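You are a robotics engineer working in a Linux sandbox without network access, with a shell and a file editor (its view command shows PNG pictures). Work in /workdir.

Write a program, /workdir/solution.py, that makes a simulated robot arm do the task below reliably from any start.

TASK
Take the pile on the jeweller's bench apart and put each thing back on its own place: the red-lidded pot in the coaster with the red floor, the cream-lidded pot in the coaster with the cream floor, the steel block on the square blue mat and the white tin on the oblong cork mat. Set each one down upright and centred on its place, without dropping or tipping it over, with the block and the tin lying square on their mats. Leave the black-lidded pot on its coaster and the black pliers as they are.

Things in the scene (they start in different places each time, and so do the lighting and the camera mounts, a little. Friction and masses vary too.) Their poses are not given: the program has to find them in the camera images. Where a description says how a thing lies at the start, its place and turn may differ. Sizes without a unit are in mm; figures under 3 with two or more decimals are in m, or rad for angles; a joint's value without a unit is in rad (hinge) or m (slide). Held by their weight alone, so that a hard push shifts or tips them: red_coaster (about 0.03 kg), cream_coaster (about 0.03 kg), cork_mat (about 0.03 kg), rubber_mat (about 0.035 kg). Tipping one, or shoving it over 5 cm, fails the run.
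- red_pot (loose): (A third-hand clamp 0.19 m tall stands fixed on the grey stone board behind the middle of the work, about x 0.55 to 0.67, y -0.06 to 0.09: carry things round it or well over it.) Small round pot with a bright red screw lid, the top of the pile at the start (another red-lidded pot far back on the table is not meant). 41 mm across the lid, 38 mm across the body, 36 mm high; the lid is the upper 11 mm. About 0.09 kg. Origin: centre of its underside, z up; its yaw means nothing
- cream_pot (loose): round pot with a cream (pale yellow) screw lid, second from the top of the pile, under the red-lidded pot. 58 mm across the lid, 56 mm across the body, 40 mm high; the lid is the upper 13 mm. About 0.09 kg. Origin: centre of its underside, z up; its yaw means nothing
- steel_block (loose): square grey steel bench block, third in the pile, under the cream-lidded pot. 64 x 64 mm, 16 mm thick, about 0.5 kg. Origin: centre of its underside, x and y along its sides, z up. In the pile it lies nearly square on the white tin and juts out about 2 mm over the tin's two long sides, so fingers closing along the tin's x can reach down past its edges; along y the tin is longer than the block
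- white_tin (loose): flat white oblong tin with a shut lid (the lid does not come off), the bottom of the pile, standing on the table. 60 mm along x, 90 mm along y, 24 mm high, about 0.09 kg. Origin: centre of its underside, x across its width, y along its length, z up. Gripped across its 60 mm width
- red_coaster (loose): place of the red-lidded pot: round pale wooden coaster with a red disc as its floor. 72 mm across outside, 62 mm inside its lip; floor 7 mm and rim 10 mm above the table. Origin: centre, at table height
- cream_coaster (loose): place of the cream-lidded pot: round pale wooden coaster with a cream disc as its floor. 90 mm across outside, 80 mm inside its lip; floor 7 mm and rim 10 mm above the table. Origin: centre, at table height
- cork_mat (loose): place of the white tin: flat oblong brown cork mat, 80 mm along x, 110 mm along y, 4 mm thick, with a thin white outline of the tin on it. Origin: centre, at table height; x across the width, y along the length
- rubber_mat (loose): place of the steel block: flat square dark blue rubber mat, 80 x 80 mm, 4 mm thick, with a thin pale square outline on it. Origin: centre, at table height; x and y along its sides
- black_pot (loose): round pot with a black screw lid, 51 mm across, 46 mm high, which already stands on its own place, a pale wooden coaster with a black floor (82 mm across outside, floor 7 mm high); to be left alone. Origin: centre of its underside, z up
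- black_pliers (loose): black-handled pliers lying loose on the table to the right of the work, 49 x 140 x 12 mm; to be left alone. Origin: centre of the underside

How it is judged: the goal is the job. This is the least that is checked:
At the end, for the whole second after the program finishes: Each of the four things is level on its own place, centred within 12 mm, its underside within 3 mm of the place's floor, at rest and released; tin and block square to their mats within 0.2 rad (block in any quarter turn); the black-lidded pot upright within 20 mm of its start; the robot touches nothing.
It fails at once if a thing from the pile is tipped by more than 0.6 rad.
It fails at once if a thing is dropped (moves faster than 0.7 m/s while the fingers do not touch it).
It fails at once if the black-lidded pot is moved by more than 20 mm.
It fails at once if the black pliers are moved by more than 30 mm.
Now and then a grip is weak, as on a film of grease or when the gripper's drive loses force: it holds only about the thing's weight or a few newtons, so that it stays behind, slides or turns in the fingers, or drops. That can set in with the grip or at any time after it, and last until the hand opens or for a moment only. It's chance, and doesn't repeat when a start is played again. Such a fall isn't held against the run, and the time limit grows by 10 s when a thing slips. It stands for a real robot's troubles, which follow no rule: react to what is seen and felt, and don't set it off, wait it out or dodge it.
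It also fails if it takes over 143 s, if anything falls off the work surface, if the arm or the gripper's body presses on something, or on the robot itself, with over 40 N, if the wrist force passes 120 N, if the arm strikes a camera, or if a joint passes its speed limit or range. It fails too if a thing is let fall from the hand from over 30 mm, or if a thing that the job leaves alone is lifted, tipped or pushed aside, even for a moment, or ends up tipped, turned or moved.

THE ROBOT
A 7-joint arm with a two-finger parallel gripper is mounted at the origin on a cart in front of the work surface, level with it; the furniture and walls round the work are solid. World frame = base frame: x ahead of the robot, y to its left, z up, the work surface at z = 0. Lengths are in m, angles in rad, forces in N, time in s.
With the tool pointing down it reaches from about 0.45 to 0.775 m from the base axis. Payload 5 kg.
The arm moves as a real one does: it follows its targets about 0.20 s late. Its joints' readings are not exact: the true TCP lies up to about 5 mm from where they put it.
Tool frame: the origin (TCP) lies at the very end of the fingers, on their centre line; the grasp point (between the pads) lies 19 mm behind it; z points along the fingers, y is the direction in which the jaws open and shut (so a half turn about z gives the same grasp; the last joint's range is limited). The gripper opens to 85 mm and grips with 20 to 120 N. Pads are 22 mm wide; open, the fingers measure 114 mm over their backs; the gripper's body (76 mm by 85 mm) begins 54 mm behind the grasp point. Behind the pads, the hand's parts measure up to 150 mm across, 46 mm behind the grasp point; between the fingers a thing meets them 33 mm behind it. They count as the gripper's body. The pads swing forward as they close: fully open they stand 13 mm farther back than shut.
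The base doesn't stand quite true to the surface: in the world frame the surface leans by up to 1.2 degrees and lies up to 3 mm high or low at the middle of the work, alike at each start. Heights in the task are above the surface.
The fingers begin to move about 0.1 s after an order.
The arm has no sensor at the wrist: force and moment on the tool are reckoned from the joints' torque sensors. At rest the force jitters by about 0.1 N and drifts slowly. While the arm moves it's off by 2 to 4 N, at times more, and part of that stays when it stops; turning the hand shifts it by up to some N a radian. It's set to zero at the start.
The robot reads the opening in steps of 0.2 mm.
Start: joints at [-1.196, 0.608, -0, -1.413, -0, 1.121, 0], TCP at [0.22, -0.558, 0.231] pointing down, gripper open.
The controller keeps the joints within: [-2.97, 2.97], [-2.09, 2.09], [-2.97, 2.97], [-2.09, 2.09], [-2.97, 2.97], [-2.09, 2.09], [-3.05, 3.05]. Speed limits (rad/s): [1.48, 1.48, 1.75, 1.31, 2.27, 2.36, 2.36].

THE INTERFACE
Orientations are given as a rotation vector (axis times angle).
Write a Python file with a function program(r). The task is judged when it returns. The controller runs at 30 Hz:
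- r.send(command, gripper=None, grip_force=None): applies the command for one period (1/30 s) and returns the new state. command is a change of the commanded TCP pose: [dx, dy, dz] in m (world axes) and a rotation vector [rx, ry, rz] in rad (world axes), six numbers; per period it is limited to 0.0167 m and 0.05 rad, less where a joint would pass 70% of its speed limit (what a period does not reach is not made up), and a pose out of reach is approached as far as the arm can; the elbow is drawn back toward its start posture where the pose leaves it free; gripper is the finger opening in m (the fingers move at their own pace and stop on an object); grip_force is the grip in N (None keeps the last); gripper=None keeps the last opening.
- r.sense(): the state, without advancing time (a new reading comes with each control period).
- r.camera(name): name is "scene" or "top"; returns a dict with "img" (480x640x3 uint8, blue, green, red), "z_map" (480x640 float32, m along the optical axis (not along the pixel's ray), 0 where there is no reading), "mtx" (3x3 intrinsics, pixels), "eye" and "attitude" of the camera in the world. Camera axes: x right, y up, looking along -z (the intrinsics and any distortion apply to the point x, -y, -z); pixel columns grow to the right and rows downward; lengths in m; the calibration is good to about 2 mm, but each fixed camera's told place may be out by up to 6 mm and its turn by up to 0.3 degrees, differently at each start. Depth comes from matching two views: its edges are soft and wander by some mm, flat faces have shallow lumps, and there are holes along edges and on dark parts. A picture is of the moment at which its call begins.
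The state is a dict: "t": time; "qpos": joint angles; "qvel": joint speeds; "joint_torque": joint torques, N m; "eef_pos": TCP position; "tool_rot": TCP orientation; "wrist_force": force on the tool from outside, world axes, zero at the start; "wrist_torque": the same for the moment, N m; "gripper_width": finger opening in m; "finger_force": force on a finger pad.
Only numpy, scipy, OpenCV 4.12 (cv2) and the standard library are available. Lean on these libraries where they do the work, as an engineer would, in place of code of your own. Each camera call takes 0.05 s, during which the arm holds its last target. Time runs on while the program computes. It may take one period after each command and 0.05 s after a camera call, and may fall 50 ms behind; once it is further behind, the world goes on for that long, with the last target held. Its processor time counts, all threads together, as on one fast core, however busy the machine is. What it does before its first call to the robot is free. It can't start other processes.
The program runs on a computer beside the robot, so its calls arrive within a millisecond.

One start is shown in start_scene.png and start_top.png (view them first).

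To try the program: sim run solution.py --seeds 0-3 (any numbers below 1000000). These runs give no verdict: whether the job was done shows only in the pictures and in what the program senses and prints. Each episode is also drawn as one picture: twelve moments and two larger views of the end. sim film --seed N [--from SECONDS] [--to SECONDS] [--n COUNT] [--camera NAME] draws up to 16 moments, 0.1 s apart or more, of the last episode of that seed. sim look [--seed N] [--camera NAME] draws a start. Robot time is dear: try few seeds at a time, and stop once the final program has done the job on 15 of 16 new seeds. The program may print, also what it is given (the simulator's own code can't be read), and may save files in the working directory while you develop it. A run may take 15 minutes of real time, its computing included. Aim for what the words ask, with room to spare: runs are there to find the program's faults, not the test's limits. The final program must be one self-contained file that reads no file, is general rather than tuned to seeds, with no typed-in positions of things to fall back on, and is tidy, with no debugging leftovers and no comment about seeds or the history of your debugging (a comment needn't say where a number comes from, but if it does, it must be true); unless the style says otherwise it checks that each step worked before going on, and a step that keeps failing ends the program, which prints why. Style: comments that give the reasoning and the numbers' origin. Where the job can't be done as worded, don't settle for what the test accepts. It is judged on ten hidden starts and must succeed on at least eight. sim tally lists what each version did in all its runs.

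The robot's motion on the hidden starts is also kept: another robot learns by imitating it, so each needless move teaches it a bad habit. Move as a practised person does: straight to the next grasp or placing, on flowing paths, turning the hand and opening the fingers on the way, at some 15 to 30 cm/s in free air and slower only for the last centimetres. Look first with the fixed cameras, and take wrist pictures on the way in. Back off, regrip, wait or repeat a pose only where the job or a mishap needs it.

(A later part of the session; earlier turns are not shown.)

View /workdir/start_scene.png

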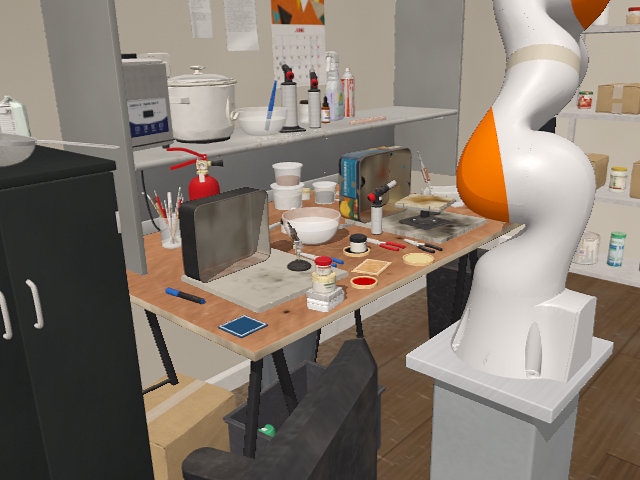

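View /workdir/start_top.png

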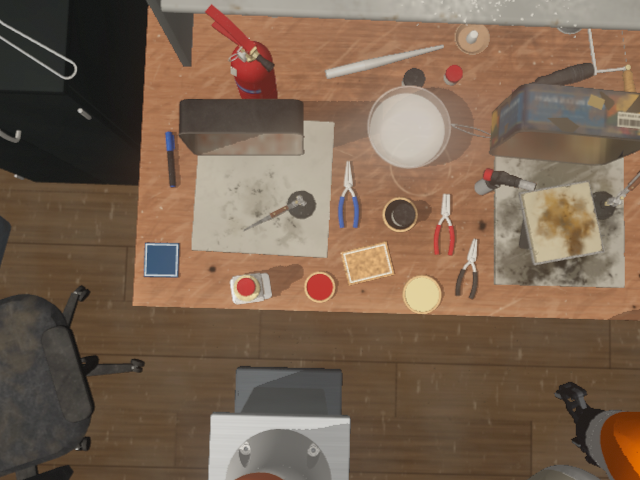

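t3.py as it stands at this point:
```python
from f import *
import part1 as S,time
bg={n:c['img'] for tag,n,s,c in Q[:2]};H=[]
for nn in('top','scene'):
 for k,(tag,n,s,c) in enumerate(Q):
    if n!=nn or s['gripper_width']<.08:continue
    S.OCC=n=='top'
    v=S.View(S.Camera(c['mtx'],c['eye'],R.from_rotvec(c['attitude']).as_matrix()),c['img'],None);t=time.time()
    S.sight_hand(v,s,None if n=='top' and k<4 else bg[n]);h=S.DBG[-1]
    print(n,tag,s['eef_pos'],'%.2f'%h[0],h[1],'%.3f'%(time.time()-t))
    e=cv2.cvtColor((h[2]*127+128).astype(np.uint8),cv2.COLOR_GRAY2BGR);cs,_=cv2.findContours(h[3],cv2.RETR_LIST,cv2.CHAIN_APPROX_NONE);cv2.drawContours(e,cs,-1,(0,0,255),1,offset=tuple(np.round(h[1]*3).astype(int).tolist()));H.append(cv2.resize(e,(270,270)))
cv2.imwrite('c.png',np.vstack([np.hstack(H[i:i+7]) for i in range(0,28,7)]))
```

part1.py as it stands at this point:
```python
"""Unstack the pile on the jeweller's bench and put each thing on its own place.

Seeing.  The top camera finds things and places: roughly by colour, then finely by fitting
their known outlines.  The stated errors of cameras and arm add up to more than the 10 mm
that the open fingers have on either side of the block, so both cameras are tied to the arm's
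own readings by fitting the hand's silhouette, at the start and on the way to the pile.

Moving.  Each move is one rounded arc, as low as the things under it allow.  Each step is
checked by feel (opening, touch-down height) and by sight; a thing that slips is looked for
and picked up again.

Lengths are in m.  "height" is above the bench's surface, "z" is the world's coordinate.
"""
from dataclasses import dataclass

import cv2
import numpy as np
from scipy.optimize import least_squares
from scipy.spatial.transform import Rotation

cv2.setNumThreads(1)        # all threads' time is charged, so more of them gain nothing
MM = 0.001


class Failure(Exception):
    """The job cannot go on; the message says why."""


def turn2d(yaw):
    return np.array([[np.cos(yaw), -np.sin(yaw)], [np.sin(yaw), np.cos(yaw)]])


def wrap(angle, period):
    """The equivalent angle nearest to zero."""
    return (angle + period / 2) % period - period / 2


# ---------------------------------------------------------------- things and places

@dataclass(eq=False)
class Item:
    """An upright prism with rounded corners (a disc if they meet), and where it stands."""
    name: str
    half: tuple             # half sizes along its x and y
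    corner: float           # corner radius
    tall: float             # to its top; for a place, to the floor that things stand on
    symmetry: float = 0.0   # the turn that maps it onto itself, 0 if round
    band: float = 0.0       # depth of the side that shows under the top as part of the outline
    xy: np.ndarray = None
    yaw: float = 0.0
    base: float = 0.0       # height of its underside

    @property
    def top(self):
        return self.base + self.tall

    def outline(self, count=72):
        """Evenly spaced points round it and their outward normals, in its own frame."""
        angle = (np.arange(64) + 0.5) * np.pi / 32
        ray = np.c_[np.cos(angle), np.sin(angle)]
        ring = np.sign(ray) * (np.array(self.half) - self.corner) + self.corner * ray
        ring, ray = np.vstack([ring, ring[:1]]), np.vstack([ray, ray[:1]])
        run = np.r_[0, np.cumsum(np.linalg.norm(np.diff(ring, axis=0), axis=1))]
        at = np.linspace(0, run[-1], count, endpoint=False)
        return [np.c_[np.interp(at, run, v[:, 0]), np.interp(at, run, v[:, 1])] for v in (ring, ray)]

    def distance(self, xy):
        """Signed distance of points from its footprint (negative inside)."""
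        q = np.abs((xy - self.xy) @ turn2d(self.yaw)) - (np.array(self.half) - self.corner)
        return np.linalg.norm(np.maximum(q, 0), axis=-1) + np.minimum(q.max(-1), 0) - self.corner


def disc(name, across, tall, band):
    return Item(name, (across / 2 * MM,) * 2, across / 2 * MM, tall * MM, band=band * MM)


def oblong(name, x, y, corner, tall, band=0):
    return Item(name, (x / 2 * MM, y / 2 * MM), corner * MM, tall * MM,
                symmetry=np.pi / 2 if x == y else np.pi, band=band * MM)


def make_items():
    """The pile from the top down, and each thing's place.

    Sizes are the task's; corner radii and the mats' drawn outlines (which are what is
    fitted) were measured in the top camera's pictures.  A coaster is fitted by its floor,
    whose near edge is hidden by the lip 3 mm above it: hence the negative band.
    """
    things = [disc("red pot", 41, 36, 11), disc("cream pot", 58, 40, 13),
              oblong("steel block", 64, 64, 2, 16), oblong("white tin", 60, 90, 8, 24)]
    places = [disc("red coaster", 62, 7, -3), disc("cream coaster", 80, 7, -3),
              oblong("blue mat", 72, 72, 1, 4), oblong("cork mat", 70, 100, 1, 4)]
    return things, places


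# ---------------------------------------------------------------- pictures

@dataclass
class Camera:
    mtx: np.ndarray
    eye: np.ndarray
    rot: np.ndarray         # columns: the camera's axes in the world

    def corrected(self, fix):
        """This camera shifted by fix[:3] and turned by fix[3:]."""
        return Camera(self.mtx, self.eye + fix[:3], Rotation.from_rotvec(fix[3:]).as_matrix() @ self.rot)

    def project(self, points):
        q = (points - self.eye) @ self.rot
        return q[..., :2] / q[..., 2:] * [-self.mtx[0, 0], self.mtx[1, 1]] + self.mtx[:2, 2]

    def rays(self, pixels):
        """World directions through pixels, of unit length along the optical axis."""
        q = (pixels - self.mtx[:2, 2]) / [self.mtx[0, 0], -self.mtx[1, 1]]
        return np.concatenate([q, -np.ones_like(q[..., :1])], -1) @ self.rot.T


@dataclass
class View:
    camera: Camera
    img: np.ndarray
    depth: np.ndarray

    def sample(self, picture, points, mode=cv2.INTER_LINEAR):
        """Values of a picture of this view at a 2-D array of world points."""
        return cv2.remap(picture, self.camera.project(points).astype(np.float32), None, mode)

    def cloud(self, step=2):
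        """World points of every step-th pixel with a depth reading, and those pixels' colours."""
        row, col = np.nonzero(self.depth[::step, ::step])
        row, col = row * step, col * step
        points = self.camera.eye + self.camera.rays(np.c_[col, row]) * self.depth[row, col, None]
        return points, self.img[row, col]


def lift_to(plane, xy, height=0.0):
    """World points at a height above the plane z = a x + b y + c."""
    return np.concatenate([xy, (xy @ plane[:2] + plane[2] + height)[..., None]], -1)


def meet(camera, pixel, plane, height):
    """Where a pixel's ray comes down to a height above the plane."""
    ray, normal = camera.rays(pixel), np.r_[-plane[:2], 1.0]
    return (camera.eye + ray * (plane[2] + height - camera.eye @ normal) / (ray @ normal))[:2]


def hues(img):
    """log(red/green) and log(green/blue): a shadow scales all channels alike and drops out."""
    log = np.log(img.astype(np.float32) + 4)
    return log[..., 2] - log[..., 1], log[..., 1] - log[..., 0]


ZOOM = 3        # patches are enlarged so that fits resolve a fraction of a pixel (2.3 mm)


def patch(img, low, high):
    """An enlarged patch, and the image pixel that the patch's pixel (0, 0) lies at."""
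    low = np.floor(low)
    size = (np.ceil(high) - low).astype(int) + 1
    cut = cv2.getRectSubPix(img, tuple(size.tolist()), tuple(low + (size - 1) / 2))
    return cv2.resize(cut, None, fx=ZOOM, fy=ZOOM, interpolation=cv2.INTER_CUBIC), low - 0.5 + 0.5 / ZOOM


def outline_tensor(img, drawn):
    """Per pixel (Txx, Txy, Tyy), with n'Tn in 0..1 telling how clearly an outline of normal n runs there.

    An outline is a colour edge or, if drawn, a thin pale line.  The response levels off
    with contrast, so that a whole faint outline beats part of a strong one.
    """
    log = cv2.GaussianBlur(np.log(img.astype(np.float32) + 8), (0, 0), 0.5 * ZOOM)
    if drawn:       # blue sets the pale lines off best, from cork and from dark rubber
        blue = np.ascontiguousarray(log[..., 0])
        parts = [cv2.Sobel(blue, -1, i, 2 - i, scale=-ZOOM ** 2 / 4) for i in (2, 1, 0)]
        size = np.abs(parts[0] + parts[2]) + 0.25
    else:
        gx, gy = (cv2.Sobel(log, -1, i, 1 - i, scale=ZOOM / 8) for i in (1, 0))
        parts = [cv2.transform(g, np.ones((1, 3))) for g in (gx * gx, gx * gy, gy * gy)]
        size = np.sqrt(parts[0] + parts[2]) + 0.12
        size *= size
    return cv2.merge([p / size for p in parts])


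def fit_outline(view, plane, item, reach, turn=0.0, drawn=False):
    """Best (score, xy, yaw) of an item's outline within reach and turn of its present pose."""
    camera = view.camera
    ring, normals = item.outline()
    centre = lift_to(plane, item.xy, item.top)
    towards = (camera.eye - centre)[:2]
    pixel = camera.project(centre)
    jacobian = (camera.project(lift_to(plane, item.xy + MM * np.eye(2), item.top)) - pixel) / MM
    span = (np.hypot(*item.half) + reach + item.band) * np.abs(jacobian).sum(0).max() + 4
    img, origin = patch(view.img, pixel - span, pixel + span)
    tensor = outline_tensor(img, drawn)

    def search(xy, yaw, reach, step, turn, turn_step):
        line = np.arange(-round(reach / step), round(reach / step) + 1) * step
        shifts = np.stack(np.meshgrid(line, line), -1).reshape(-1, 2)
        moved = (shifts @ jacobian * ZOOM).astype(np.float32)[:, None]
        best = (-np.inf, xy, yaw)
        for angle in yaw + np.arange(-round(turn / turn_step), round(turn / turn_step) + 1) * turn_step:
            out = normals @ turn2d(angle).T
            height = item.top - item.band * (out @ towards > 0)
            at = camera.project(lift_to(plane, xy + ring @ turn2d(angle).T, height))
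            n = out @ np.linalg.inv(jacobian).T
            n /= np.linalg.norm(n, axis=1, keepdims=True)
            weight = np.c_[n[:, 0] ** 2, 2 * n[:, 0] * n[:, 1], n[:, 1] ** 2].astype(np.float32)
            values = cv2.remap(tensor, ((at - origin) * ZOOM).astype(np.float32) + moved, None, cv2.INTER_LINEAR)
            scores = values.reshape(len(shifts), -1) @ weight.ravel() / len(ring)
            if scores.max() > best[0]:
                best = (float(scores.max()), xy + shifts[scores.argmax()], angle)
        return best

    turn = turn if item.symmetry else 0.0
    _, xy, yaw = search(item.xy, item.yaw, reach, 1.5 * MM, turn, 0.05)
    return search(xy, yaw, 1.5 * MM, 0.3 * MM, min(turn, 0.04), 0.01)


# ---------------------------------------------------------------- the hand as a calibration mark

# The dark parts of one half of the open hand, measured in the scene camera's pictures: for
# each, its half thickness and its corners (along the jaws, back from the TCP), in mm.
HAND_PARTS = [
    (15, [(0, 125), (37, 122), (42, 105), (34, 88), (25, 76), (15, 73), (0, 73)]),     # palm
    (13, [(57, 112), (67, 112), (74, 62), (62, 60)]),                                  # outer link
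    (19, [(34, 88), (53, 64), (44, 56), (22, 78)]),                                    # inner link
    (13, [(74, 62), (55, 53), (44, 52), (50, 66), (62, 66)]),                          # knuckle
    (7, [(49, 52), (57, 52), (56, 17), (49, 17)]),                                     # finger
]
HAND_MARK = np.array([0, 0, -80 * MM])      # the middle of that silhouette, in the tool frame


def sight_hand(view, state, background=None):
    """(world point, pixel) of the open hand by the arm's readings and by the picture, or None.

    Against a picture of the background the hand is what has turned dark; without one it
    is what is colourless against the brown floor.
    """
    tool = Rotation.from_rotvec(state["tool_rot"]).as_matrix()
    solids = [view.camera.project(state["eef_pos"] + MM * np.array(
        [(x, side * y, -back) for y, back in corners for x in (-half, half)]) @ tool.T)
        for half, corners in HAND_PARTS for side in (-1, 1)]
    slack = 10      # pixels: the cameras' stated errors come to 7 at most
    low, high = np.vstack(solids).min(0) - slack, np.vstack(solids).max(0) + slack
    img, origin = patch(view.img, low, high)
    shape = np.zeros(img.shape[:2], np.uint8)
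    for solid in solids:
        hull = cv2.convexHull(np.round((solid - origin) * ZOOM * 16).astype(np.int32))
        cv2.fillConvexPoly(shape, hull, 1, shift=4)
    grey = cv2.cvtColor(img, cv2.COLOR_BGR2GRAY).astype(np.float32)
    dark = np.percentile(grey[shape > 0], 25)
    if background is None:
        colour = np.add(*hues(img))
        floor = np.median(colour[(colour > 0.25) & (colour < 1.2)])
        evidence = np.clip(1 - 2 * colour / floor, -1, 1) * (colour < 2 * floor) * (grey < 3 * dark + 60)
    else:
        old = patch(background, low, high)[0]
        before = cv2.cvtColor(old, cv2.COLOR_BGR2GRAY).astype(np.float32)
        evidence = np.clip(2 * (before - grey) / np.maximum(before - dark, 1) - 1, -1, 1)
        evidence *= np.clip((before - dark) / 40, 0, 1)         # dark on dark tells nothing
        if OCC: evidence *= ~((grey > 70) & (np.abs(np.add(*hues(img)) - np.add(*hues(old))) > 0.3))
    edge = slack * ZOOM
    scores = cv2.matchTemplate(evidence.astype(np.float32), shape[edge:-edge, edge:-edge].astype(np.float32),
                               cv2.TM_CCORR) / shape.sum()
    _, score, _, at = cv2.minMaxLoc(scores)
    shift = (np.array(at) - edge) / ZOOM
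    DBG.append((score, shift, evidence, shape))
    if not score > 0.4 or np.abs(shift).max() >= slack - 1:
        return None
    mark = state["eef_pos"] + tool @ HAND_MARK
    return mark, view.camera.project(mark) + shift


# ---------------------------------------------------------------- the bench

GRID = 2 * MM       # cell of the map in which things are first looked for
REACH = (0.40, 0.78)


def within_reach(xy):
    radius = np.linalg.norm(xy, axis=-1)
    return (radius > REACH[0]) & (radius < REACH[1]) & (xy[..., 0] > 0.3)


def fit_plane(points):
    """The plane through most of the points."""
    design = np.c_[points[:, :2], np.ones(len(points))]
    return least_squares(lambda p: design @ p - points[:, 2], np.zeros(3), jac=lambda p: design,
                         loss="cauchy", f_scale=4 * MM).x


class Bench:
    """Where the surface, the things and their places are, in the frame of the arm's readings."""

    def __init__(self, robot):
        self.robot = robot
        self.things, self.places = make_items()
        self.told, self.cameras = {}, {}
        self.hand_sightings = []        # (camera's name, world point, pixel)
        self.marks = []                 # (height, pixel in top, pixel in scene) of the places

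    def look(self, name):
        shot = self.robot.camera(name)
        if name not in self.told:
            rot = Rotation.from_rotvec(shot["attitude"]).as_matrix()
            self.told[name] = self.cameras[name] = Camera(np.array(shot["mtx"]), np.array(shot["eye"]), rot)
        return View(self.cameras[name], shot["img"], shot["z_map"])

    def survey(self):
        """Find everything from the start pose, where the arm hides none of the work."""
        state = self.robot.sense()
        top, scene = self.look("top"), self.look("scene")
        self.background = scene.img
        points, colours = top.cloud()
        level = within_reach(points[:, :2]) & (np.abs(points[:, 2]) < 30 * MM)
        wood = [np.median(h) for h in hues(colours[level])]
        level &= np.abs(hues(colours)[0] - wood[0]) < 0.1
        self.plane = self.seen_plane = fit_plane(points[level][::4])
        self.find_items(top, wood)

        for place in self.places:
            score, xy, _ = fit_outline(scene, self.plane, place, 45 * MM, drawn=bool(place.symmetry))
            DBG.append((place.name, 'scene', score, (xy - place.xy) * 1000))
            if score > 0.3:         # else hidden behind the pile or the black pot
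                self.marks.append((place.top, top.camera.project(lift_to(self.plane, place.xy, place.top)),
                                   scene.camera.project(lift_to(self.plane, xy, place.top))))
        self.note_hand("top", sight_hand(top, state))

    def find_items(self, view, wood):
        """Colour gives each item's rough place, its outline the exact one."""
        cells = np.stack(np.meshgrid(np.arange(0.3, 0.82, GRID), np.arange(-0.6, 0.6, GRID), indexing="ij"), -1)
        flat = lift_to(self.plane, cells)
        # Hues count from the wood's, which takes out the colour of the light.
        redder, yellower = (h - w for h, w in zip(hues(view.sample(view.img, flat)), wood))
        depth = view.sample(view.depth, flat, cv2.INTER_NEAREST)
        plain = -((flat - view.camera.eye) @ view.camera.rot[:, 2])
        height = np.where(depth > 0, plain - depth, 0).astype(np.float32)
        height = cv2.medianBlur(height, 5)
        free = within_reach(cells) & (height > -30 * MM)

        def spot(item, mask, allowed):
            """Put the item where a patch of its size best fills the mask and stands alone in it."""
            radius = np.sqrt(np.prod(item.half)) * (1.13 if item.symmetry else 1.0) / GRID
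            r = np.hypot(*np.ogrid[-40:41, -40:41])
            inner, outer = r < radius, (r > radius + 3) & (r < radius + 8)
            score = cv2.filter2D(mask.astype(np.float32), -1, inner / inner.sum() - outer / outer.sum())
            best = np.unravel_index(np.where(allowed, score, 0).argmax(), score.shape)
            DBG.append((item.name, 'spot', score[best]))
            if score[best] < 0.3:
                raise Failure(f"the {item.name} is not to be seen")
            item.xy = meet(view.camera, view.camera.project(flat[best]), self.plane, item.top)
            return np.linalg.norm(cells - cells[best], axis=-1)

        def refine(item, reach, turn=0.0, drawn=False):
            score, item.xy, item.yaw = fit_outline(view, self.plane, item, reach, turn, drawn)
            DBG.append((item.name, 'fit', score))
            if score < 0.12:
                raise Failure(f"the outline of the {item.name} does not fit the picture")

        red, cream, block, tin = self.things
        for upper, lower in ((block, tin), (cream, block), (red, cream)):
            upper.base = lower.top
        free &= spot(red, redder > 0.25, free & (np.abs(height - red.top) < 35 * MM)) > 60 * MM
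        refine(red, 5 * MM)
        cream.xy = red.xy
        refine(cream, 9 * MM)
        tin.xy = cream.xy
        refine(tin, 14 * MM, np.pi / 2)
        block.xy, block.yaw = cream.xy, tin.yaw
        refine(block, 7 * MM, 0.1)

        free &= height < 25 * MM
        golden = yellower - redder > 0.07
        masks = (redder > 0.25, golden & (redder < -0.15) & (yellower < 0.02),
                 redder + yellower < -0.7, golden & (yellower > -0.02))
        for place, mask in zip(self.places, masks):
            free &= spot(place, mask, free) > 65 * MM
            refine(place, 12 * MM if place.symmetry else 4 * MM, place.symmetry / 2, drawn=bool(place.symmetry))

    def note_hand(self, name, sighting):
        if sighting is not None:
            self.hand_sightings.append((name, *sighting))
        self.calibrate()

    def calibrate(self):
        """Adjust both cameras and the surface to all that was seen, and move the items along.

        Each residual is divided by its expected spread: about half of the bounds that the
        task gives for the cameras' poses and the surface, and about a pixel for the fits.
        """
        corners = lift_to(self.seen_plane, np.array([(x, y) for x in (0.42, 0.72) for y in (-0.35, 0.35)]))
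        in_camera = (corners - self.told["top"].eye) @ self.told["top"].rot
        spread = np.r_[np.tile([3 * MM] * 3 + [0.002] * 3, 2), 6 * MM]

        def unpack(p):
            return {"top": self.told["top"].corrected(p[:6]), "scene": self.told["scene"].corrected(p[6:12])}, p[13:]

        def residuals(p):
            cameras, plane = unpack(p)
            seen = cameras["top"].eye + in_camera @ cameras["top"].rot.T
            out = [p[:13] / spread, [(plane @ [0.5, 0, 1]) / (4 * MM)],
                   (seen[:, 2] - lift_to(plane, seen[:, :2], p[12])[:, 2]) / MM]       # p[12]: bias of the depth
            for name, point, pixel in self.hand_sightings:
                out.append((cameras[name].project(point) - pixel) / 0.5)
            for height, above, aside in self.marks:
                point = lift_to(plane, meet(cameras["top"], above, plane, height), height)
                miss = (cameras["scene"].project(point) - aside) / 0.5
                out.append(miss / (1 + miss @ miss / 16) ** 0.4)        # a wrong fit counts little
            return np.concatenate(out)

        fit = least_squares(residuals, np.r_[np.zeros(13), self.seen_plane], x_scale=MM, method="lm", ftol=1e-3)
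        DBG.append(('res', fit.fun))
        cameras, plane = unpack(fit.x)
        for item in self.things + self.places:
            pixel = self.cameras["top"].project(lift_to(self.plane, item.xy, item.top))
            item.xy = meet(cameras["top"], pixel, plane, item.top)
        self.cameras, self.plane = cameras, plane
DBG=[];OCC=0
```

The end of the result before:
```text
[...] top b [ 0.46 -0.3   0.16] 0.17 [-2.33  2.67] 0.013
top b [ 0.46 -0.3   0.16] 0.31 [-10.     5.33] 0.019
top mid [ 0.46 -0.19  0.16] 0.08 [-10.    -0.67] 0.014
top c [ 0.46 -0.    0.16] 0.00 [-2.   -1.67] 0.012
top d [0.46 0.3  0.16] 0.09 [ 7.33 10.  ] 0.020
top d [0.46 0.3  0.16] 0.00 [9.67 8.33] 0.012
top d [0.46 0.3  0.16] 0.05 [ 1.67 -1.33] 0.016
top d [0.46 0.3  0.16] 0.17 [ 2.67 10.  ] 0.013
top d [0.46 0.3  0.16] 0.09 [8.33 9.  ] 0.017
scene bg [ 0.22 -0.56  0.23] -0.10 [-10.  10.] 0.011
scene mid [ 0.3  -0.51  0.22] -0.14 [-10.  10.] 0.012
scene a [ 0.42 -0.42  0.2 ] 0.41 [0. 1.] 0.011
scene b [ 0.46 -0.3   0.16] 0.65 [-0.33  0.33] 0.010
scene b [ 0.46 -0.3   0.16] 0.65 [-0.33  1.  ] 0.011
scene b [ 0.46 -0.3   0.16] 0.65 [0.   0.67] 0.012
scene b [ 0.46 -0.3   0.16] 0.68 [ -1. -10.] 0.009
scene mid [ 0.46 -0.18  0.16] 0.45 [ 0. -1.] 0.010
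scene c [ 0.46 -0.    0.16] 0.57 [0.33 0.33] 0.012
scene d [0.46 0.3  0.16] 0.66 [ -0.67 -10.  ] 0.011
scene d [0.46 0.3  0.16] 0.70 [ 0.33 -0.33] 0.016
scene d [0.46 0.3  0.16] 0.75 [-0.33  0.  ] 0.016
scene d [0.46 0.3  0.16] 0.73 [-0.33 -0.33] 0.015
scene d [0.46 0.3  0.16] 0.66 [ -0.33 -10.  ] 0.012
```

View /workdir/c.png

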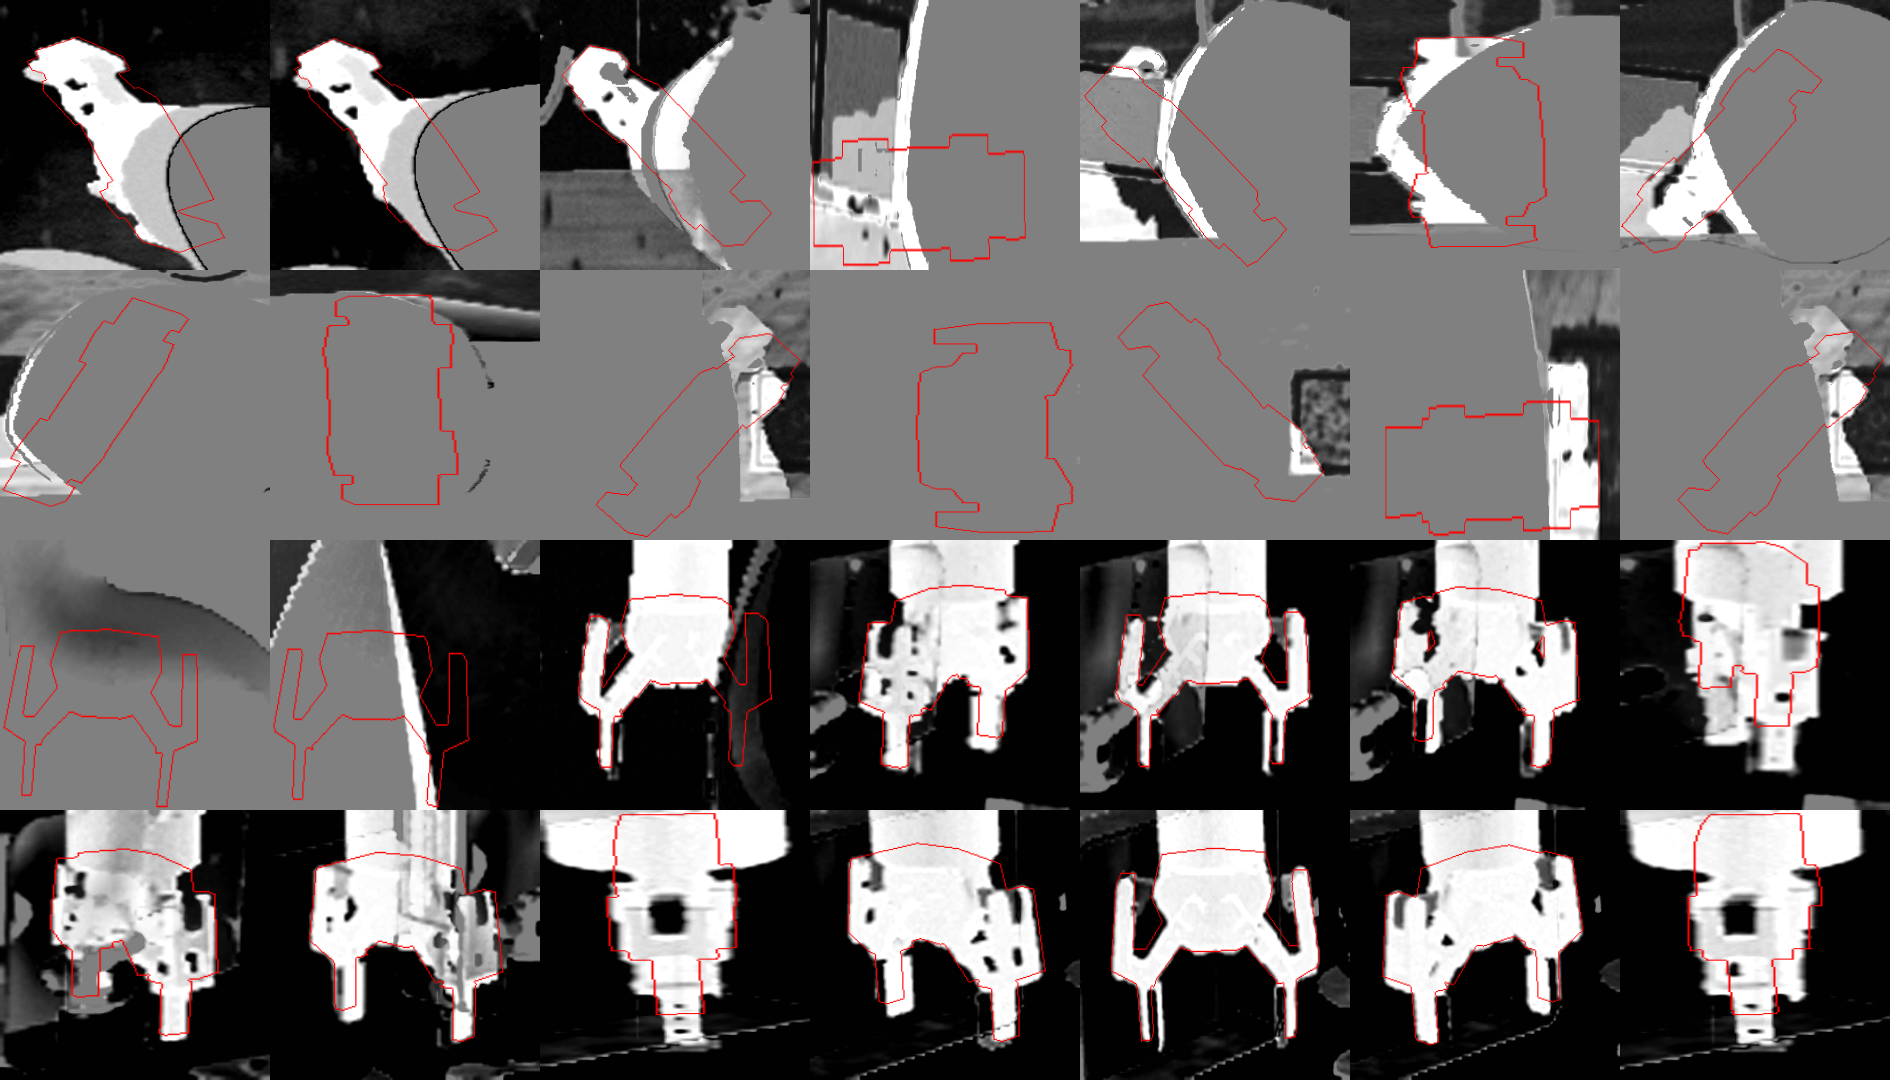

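```bash
cd /workdir; python3 - <<'E'
s=open('part1.py').read()
s=s.replace("""        if OCC: evidence *= ~((grey > 70) & (np.abs(np.add(*hues(img)) - np.add(*hues(old))) > 0.3))
""","").replace("""        old = patch(background, low, high)[0]
        before = cv2.cvtColor(old, cv2""","""        before = cv2.cvtColor(patch(background, low, high)[0], cv2""")
a=s.index("def outline_tensor");b=s.index("def fit_outline")
s=s[:a]+'''def cue_maps(img, cue):
    """Maps of how clearly an outline runs through each pixel, and in which direction.

    "red" and "cream" give the vector along which that colour ends (two maps).  "edge" (any
    change of colour) and "line" (a thin pale stroke) have no sign, so they give a symmetric
    tensor (three maps).  All level off towards 1 with contrast, so that a whole faint
    outline beats part of a strong one.
    """
    def gradient(picture):
        picture = cv2.GaussianBlur(picture, (0, 0), 0.5 * ZOOM)
        return [cv2.Sobel(picture, -1, i, 1 - i, scale=ZOOM / 8) for i in (1, 0)]

    if cue in ("red", "cream"):
        redder, yellower = hues(img)
        parts = gradient(-np.clip(redder, 0.45, 1) if cue == "red" else -np.maximum(yellower - redder, -0.05))
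        size = cv2.magnitude(*parts) + 0.05
    elif cue == "edge":
        gx, gy = gradient(np.log(img.astype(np.float32) + 8))
        parts = [cv2.transform(g, np.ones((1, 3))) for g in (gx * gx, gx * gy, gy * gy)]
        size = (np.sqrt(parts[0] + parts[2]) + 0.12) ** 2
    else:           # blue sets the pale lines off best, from cork and from dark rubber alike
        blue = cv2.GaussianBlur(np.log(img[..., 0].astype(np.float32) + 8), (0, 0), 0.5 * ZOOM)
        parts = [cv2.Sobel(blue, -1, i, 2 - i, scale=-ZOOM ** 2 / 4) for i in (2, 1, 0)]
        size = np.abs(parts[0] + parts[2]) + 0.25
    return cv2.merge([p / size for p in parts])


'''+s[b:]
s=s.replace("reach, turn=0.0, drawn=False):\n    \"\"\"Best","reach, turn=0.0, cue=None):\n    \"\"\"Best").replace("tensor = outline_tensor(img, drawn)","maps = cue_maps(img, cue or item.cue)")
s=s.replace("weight = np.c_[n[:, 0] ** 2, 2 * n[:, 0] * n[:, 1], n[:, 1] ** 2].astype(np.float32)","weight = n if maps.shape[2] == 2 else np.c_[n[:, 0] ** 2, 2 * n[:, 0] * n[:, 1], n[:, 1] ** 2]").replace("cv2.remap(tensor,","cv2.remap(maps,").replace("@ weight.ravel() /","@ weight.ravel().astype(np.float32) /")
s=s.replace(", drawn=bool(place.symmetry)","").replace("turn=0.0, drawn=False","turn=0.0").replace("reach, turn, drawn)","reach, turn)")
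s=s.replace("    symmetry: float = 0.0 ","    cue: str                # what marks its outline in a picture\n    symmetry: float = 0.0 ")
s=s.replace("def disc(name, across, tall, band)","def disc(name, across, tall, cue, band)").replace("tall * MM, band=band * MM)","tall * MM, cue, band=band * MM)").replace("corner, tall, band=0):","corner, tall, cue):").replace("corner * MM, tall * MM,\n","corner * MM, tall * MM, cue,\n").replace("np.pi, band=band * MM)","np.pi)")
a=s.index('    things = [disc');b=s.index("    return things, places")
s=s[:a]+'''    things = [disc("red pot", 41, 36, "red", 11), disc("cream pot", 58, 40, "cream", 13),
              oblong("steel block", 64, 64, 2, 16, "edge"), oblong("white tin", 60, 90, 8, 24, "edge")]
    places = [disc("red coaster", 62, 7, "red", -3), disc("cream coaster", 90, 7, "cream", 7),
              oblong("blue mat", 72, 72, 1, 4, "line"), oblong("cork mat", 70, 100, 1, 4, "line")]
'''+s[b:]
s=s.replace("""    slack = 10 ""","""    angle = np.arange(16) * np.pi / 8
    solids.append(view.camera.project(state["eef_pos"] + MM * np.array(
        [(37.5 * np.cos(a), 37.5 * np.sin(a), -back) for a in angle for back in (125, 160)]) @ tool.T))     # body
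    slack = 10 """)
s=s.replace("""        block.xy, block.yaw = cream.xy, tin.yaw
        refine(block, 7 * MM, 0.1)""","""        block.xy, block.yaw = (cream.xy + tin.xy) / 2, tin.yaw
        refine(block, 3 * MM, 0.1)""")
open('part1.py','w').write(s)
s=open('t1.py').read()
s=s.replace("    A+=","    T=b.things;print('     ',[((t.xy-T[3].xy)@S.turn2d(T[3].yaw)*1000).round(1) for t in T[:3]],round(T[2].yaw-T[3].yaw,2),b.places[3].xy*1000)\n    A+=")
open('t1.py','w').write(s)
E
export OMP_NUM_THREADS=1 OPENBLAS_NUM_THREADS=1; python3 t3.py | grep -v "^top [bcd] "; python3 t1.py
```

View /workdir/a.png

```text
top bg [ 0.22 -0.56  0.23] 0.39 [-2.67  4.33] 0.035
top mid [ 0.29 -0.51  0.22] 0.31 [-2.33  4.  ] 0.018
top a [ 0.42 -0.42  0.2 ] 0.27 [-5.    1.67] 0.015
top mid [ 0.46 -0.19  0.16] 0.30 [-10.  -4.] 0.013
scene bg [ 0.22 -0.56  0.23] -0.46 [ 10. -10.] 0.015
scene mid [ 0.3  -0.51  0.22] -0.17 [-10.  10.] 0.020
scene a [ 0.42 -0.42  0.2 ] 0.53 [0.   1.33] 0.021
scene b [ 0.46 -0.3   0.16] 0.68 [-0.33  1.33] 0.019
scene b [ 0.46 -0.3   0.16] 0.69 [-0.33  1.33] 0.018
scene b [ 0.46 -0.3   0.16] 0.69 [-0.33  1.33] 0.020
scene b [ 0.46 -0.3   0.16] 0.70 [-0.33  1.33] 0.017
scene mid [ 0.46 -0.18  0.16] 0.48 [0. 1.] 0.021
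scene c [ 0.46 -0.    0.16] 0.59 [0.33 1.  ] 0.026
scene d [0.46 0.3  0.16] 0.57 [-0.33  0.33] 0.016
scene d [0.46 0.3  0.16] 0.67 [0.   0.67] 0.022
scene d [0.46 0.3  0.16] 0.72 [-0.33  0.67] 0.021
scene d [0.46 0.3  0.16] 0.70 [-0.33  0.67] 0.020
scene d [0.46 0.3  0.16] 0.57 [-0.33  0.33] 0.013
0 0.72 [1.   0.96 0.86 0.87 0.59] [0.77 0.48 0.51 0.5  0.82 0.66 0.64 0.51] [0.84 0.7  0.72 0.48] 0.43 [1.33 0.33] [-5.08 14.62  2.34] 0.8
      [array([ 0.4, -6. ]), array([ 0.6, -6.6]), array([-1.5, -6. ])] -0.05 [444.27  98.2 ]
1 0.53 [0.99 0.94 0.87 0.82 0.67] [0.73 0.44 0.55 0.46 0.76 0.63 0.57 0.55] [0.86 0.64 0.71 0.64] 0.46 [5.   2.33] [-1.24 10.49  4.34] 0.8
      [array([ 4. , -4.7]), array([ 0.5, -5.2]), array([ 1. , -3.6])] -0.02 [ 447.23 -176.32]
2 0.53 [1.   0.96 0.82 0.85 0.64] [0.75 0.4  0.54 0.51 0.84 0.68 0.63 0.48] [0.86 0.68 0.72 0.6 ] 0.39 [-2.67  4.33] [-5.59 18.98  4.26] 0.9
      [array([ 4.7, -5.3]), array([-2.1, -4. ]), array([ 1.3, -6.1])] 0.02 [446.72 261.23]
3 0.55 [0.98 0.98 0.82 0.83 0.65] [0.72 0.6  0.52 0.44 0.85 0.57 0.59 0.54] [0.84 0.49 0.69 0.49] 0.49 [1.   1.67] [-1.9  11.76  0.82] 1.1
      [array([ 1.6, -1.5]), array([-0.8, -1.6]), array([-2.1, -2.1])] 0.0 [ 651.06 -264.1 ]
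4 0.56 [0.99 0.96 0.92 0.82 0.64] [0.68 0.6  0.56 0.47 0.81 0.7  0.56 0.48] [0.86 0.61 0.71 0.67] 0.37 [3.67 2.  ] [-4.43  9.77  6.29] 0.5
      [array([-4.4,  2.9]), array([-3.7, -1.6]), array([-0.4,  1.3])] -0.01 [458.84 -37.2 ]
5 0.54 [1.   0.97 0.93 0.84 0.65] [0.76 0.44 0.5  0.52 0.85 0.68 0.55 0.51] [0.86 0.55 0.71 0.72] 0.42 [-1.    6.33] [-7.95 12.55  4.08] 0.6
      [array([ 3.9, -4.1]), array([ 4.4, -3.1]), array([ 1.6, -3.9])] 0.04 [459.22  99.8 ]
6 0.52 [1.   0.94 0.95 0.88 0.63] [0.78 0.44 0.55 0.38 0.76 0.73 0.56 0.41] [0.86 0.65 0.71 0.66] 0.36 [0.33 3.33] [-0.12 13.29  3.71] 1.1
      [array([1.6, 5.4]), array([-2.7,  4.8]), array([0.1, 6.2])] 0.01 [ 452.67 -311.93]
7 0.54 [0.99 0.96 0.85 0.84 0.63] [0.75 0.63 0.52 0.44 0.85 0.69 0.6  0.49] [0.83 0.63 0.67 0.56] 0.46 [1.67 1.  ] [-4.55 12.74  2.64] 1.1
      [array([ 6. , -1.2]), array([2. , 1.6]), array([-0.7, -1.1])] -0.01 [446.33 264.59]
8 0.54 [0.99 0.98 0.83 0.86 0.64] [0.75 0.57 0.55 0.46 0.85 0.63 0.64 0.54] [0.87 0.63 0.63 0.71] 0.48 [2.33 6.  ] [-8.46 13.13  4.82] 0.9
      [array([ 1.7, -6.6]), array([-0.3, -3.7]), array([-1.7, -3.4])] 0.0 [454.51 244.26]
9 0.51 [0.98 0.94 0.83 0.81 0.63] [0.66 0.59 0.51 0.44 0.78 0.67 0.59 0.51] [0.26 0.34 0.68 0.66] 0.41 [0.   2.33] [-6.02 16.94  4.08] 0.9
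      [array([ 7.5, -4.8]), array([ 3.7, -1. ]), array([1.4, 3.2])] -0.02 [458.38  95.25]
10 0.81 [1.   0.98 0.87 0.83 0.64] [0.79 0.45 0.5  0.49 0.84 0.63 0.57 0.47] [0.86 0.59 0.38 0.67] 0.43 [-0.33 -1.  ] [-9.25 11.8   5.34] 1.1
      [array([-1.6,  9.5]), array([-0.4,  4.3]), array([-1.2,  5. ])] 0.01 [454.31 -28.58]
11 0.55 [1.   0.94 0.98 0.88 0.62] [0.74 0.43 0.52 0.54 0.76 0.74 0.57 0.48] [0.87 0.58 0.73 0.72] 0.34 [3.   3.33] [-7.36 10.63  8.82] 0.9
      [array([-0.8, -1. ]), array([-0.3, -0.6]), array([-1.7, -2.2])] -0.02 [ 440.12 -188.5 ]
12 0.54 [0.98 0.98 0.84 0.82 0.67] [0.76 0.41 0.51 0.36 0.84 0.63 0.55 0.48] [0.87 0.37 0.72 0.72] 0.44 [-2.    3.33] [ 0.48 11.98  1.01] 0.9
      [array([ 5.7, -1.3]), array([-0.2, -0.7]), array([0.3, 2.1])] 0.01 [ 608.82 -248.7 ]
13 0.56 [0.98 0.97 0.85 0.83 0.61] [0.68 0.62 0.54 0.45 0.85 0.68 0.62 0.5 ] [0.84 0.47 0.4  0.65] 0.43 [-0.67  2.67] [-6.05 13.09  5.5 ] 1.4
      [array([-0.2,  3.7]), array([3.1, 7.6]), array([0.7, 3.5])] 0.0 [ 443.23 -312.52]
14 0.97 [1.   0.95 0.84 0.81 0.63] [0.7  0.4  0.52 0.38 0.79 0.63 0.59 0.53] [0.85 0.66 0.72 0.68] 0.41 [0.33 1.33] [ 1.03 13.38  2.08] 0.9
      [array([ 0.2, -2.7]), array([ 3.7, -4.1]), array([ 1.4, -6.5])] 0.01 [457.99 110.06]
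15 0.92 [1.   0.95 0.87 0.82 0.65] [0.67 0.44 0.54 0.53 0.75 0.64 0.48 0.48] [0.87 0.61 0.7  0.68] 0.22 [1.   2.67] [-6.53 15.02  4.72] 1.4
      [array([-4.3, -5.5]), array([-0.6, -6.6]), array([-1.5, -3.7])] -0.04 [ 443.05 -168.72]
16 0.88 [1.   0.97 0.86 0.83 0.68] [0.78 0.6  0.54 0.53 0.86 0.67 0.58 0.56] [0.86 0.68 0.72 0.71] 0.44 [4.33 4.33] [-2.68 12.87 -1.21] 0.9
      [array([ 2.9, -5.1]), array([3.1, 2.2]), array([1.3, 1.8])] -0.03 [ 657.07 -284.06]
17 0.56 [0.99 0.97 0.83 0.88 0.63] [0.68 0.67 0.53 0.44 0.84 0.66 0.63 0.5 ] [0.86 0.65 0.5  0.66] 0.18 [0.33 6.  ] [-4.1  14.74  5.39] 1.1
      [array([ 2. , -0.9]), array([ 1.2, -2.1]), array([-2.1, -0.8])] 0.02 [448.68 232.8 ]
18 0.53 [0.97 0.98 0.84 0.84 0.66] [0.72 0.62 0.55 0.45 0.84 0.69 0.61 0.55] [0.86 0.64 0.7  0.68] 0.39 [-2.67  0.33] [-11.05  15.46   5.98] 0.7
      [array([ 8.6, -0.2]), array([ 4.9, -0.4]), array([1.6, 0.5])] -0.03 [443.88 232.82]
19 0.53 [0.97 0.97 0.83 0.85 0.62] [0.7  0.64 0.55 0.48 0.85 0.62 0.6  0.56] [0.85 0.6  0.7  0.7 ] 0.40 [-2.67 -0.67] [-6.64 12.52  3.74] 0.3
      [array([ 2.2, -4.3]), array([ 0.1, -3.7]), array([2. , 0.3])] 0.01 [443.83 -32.02]
20 0.53 [0.99 0.99 0.78 0.83 0.61] [0.79 0.41 0.48 0.37 0.84 0.66 0.62 0.54] [0.86 0.68 0.71 0.67] 0.45 [6.33 3.33] [-5.4  11.13  6.68] 0.6
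      [array([-2.8,  7.4]), array([-1.4,  3.9]), array([-1.1,  5.6])] -0.02 [443.27 100.81]
21 0.52 [0.98 0.97 0.83 0.84 0.64] [0.73 0.45 0.54 0.45 0.84 0.59 0.6  0.51] [0.87 0.59 0.73 0.73] 0.44 [-0.67  1.  ] [ 3.49 15.79  3.69] 1.0
      [array([-1.8, -3.2]), array([-2.4,  0.3]), array([-0. , -1.9])] 0.03 [ 663.51 -264.27]
22 0.56 [1.   0.96 0.77 0.88 0.62] [0.78 0.42 0.54 0.49 0.84 0.73 0.64 0.51] [0.85 0.74 0.72 0.65] 0.42 [2.   3.33] [-0.91 12.31  1.47] 0.9
      [array([ -0.1, -10.7]), array([-0. , -6.9]), array([ 0.7, -1.4])] 0.06 [455.26 102.65]
23 0.69 [1.   0.96 0.97 0.86 0.63] [0.73 0.53 0.5  0.52 0.83 0.71 0.57 0.48] [0.83 0.55 0.67 0.63] 0.38 [2.33 4.67] [ 0.17 14.62  0.82] 1.1
      [array([-1.8,  2.1]), array([-1.2,  1.2]), array([-1.5,  0.9])] 0.03 [ 636.02 -267.  ]
```

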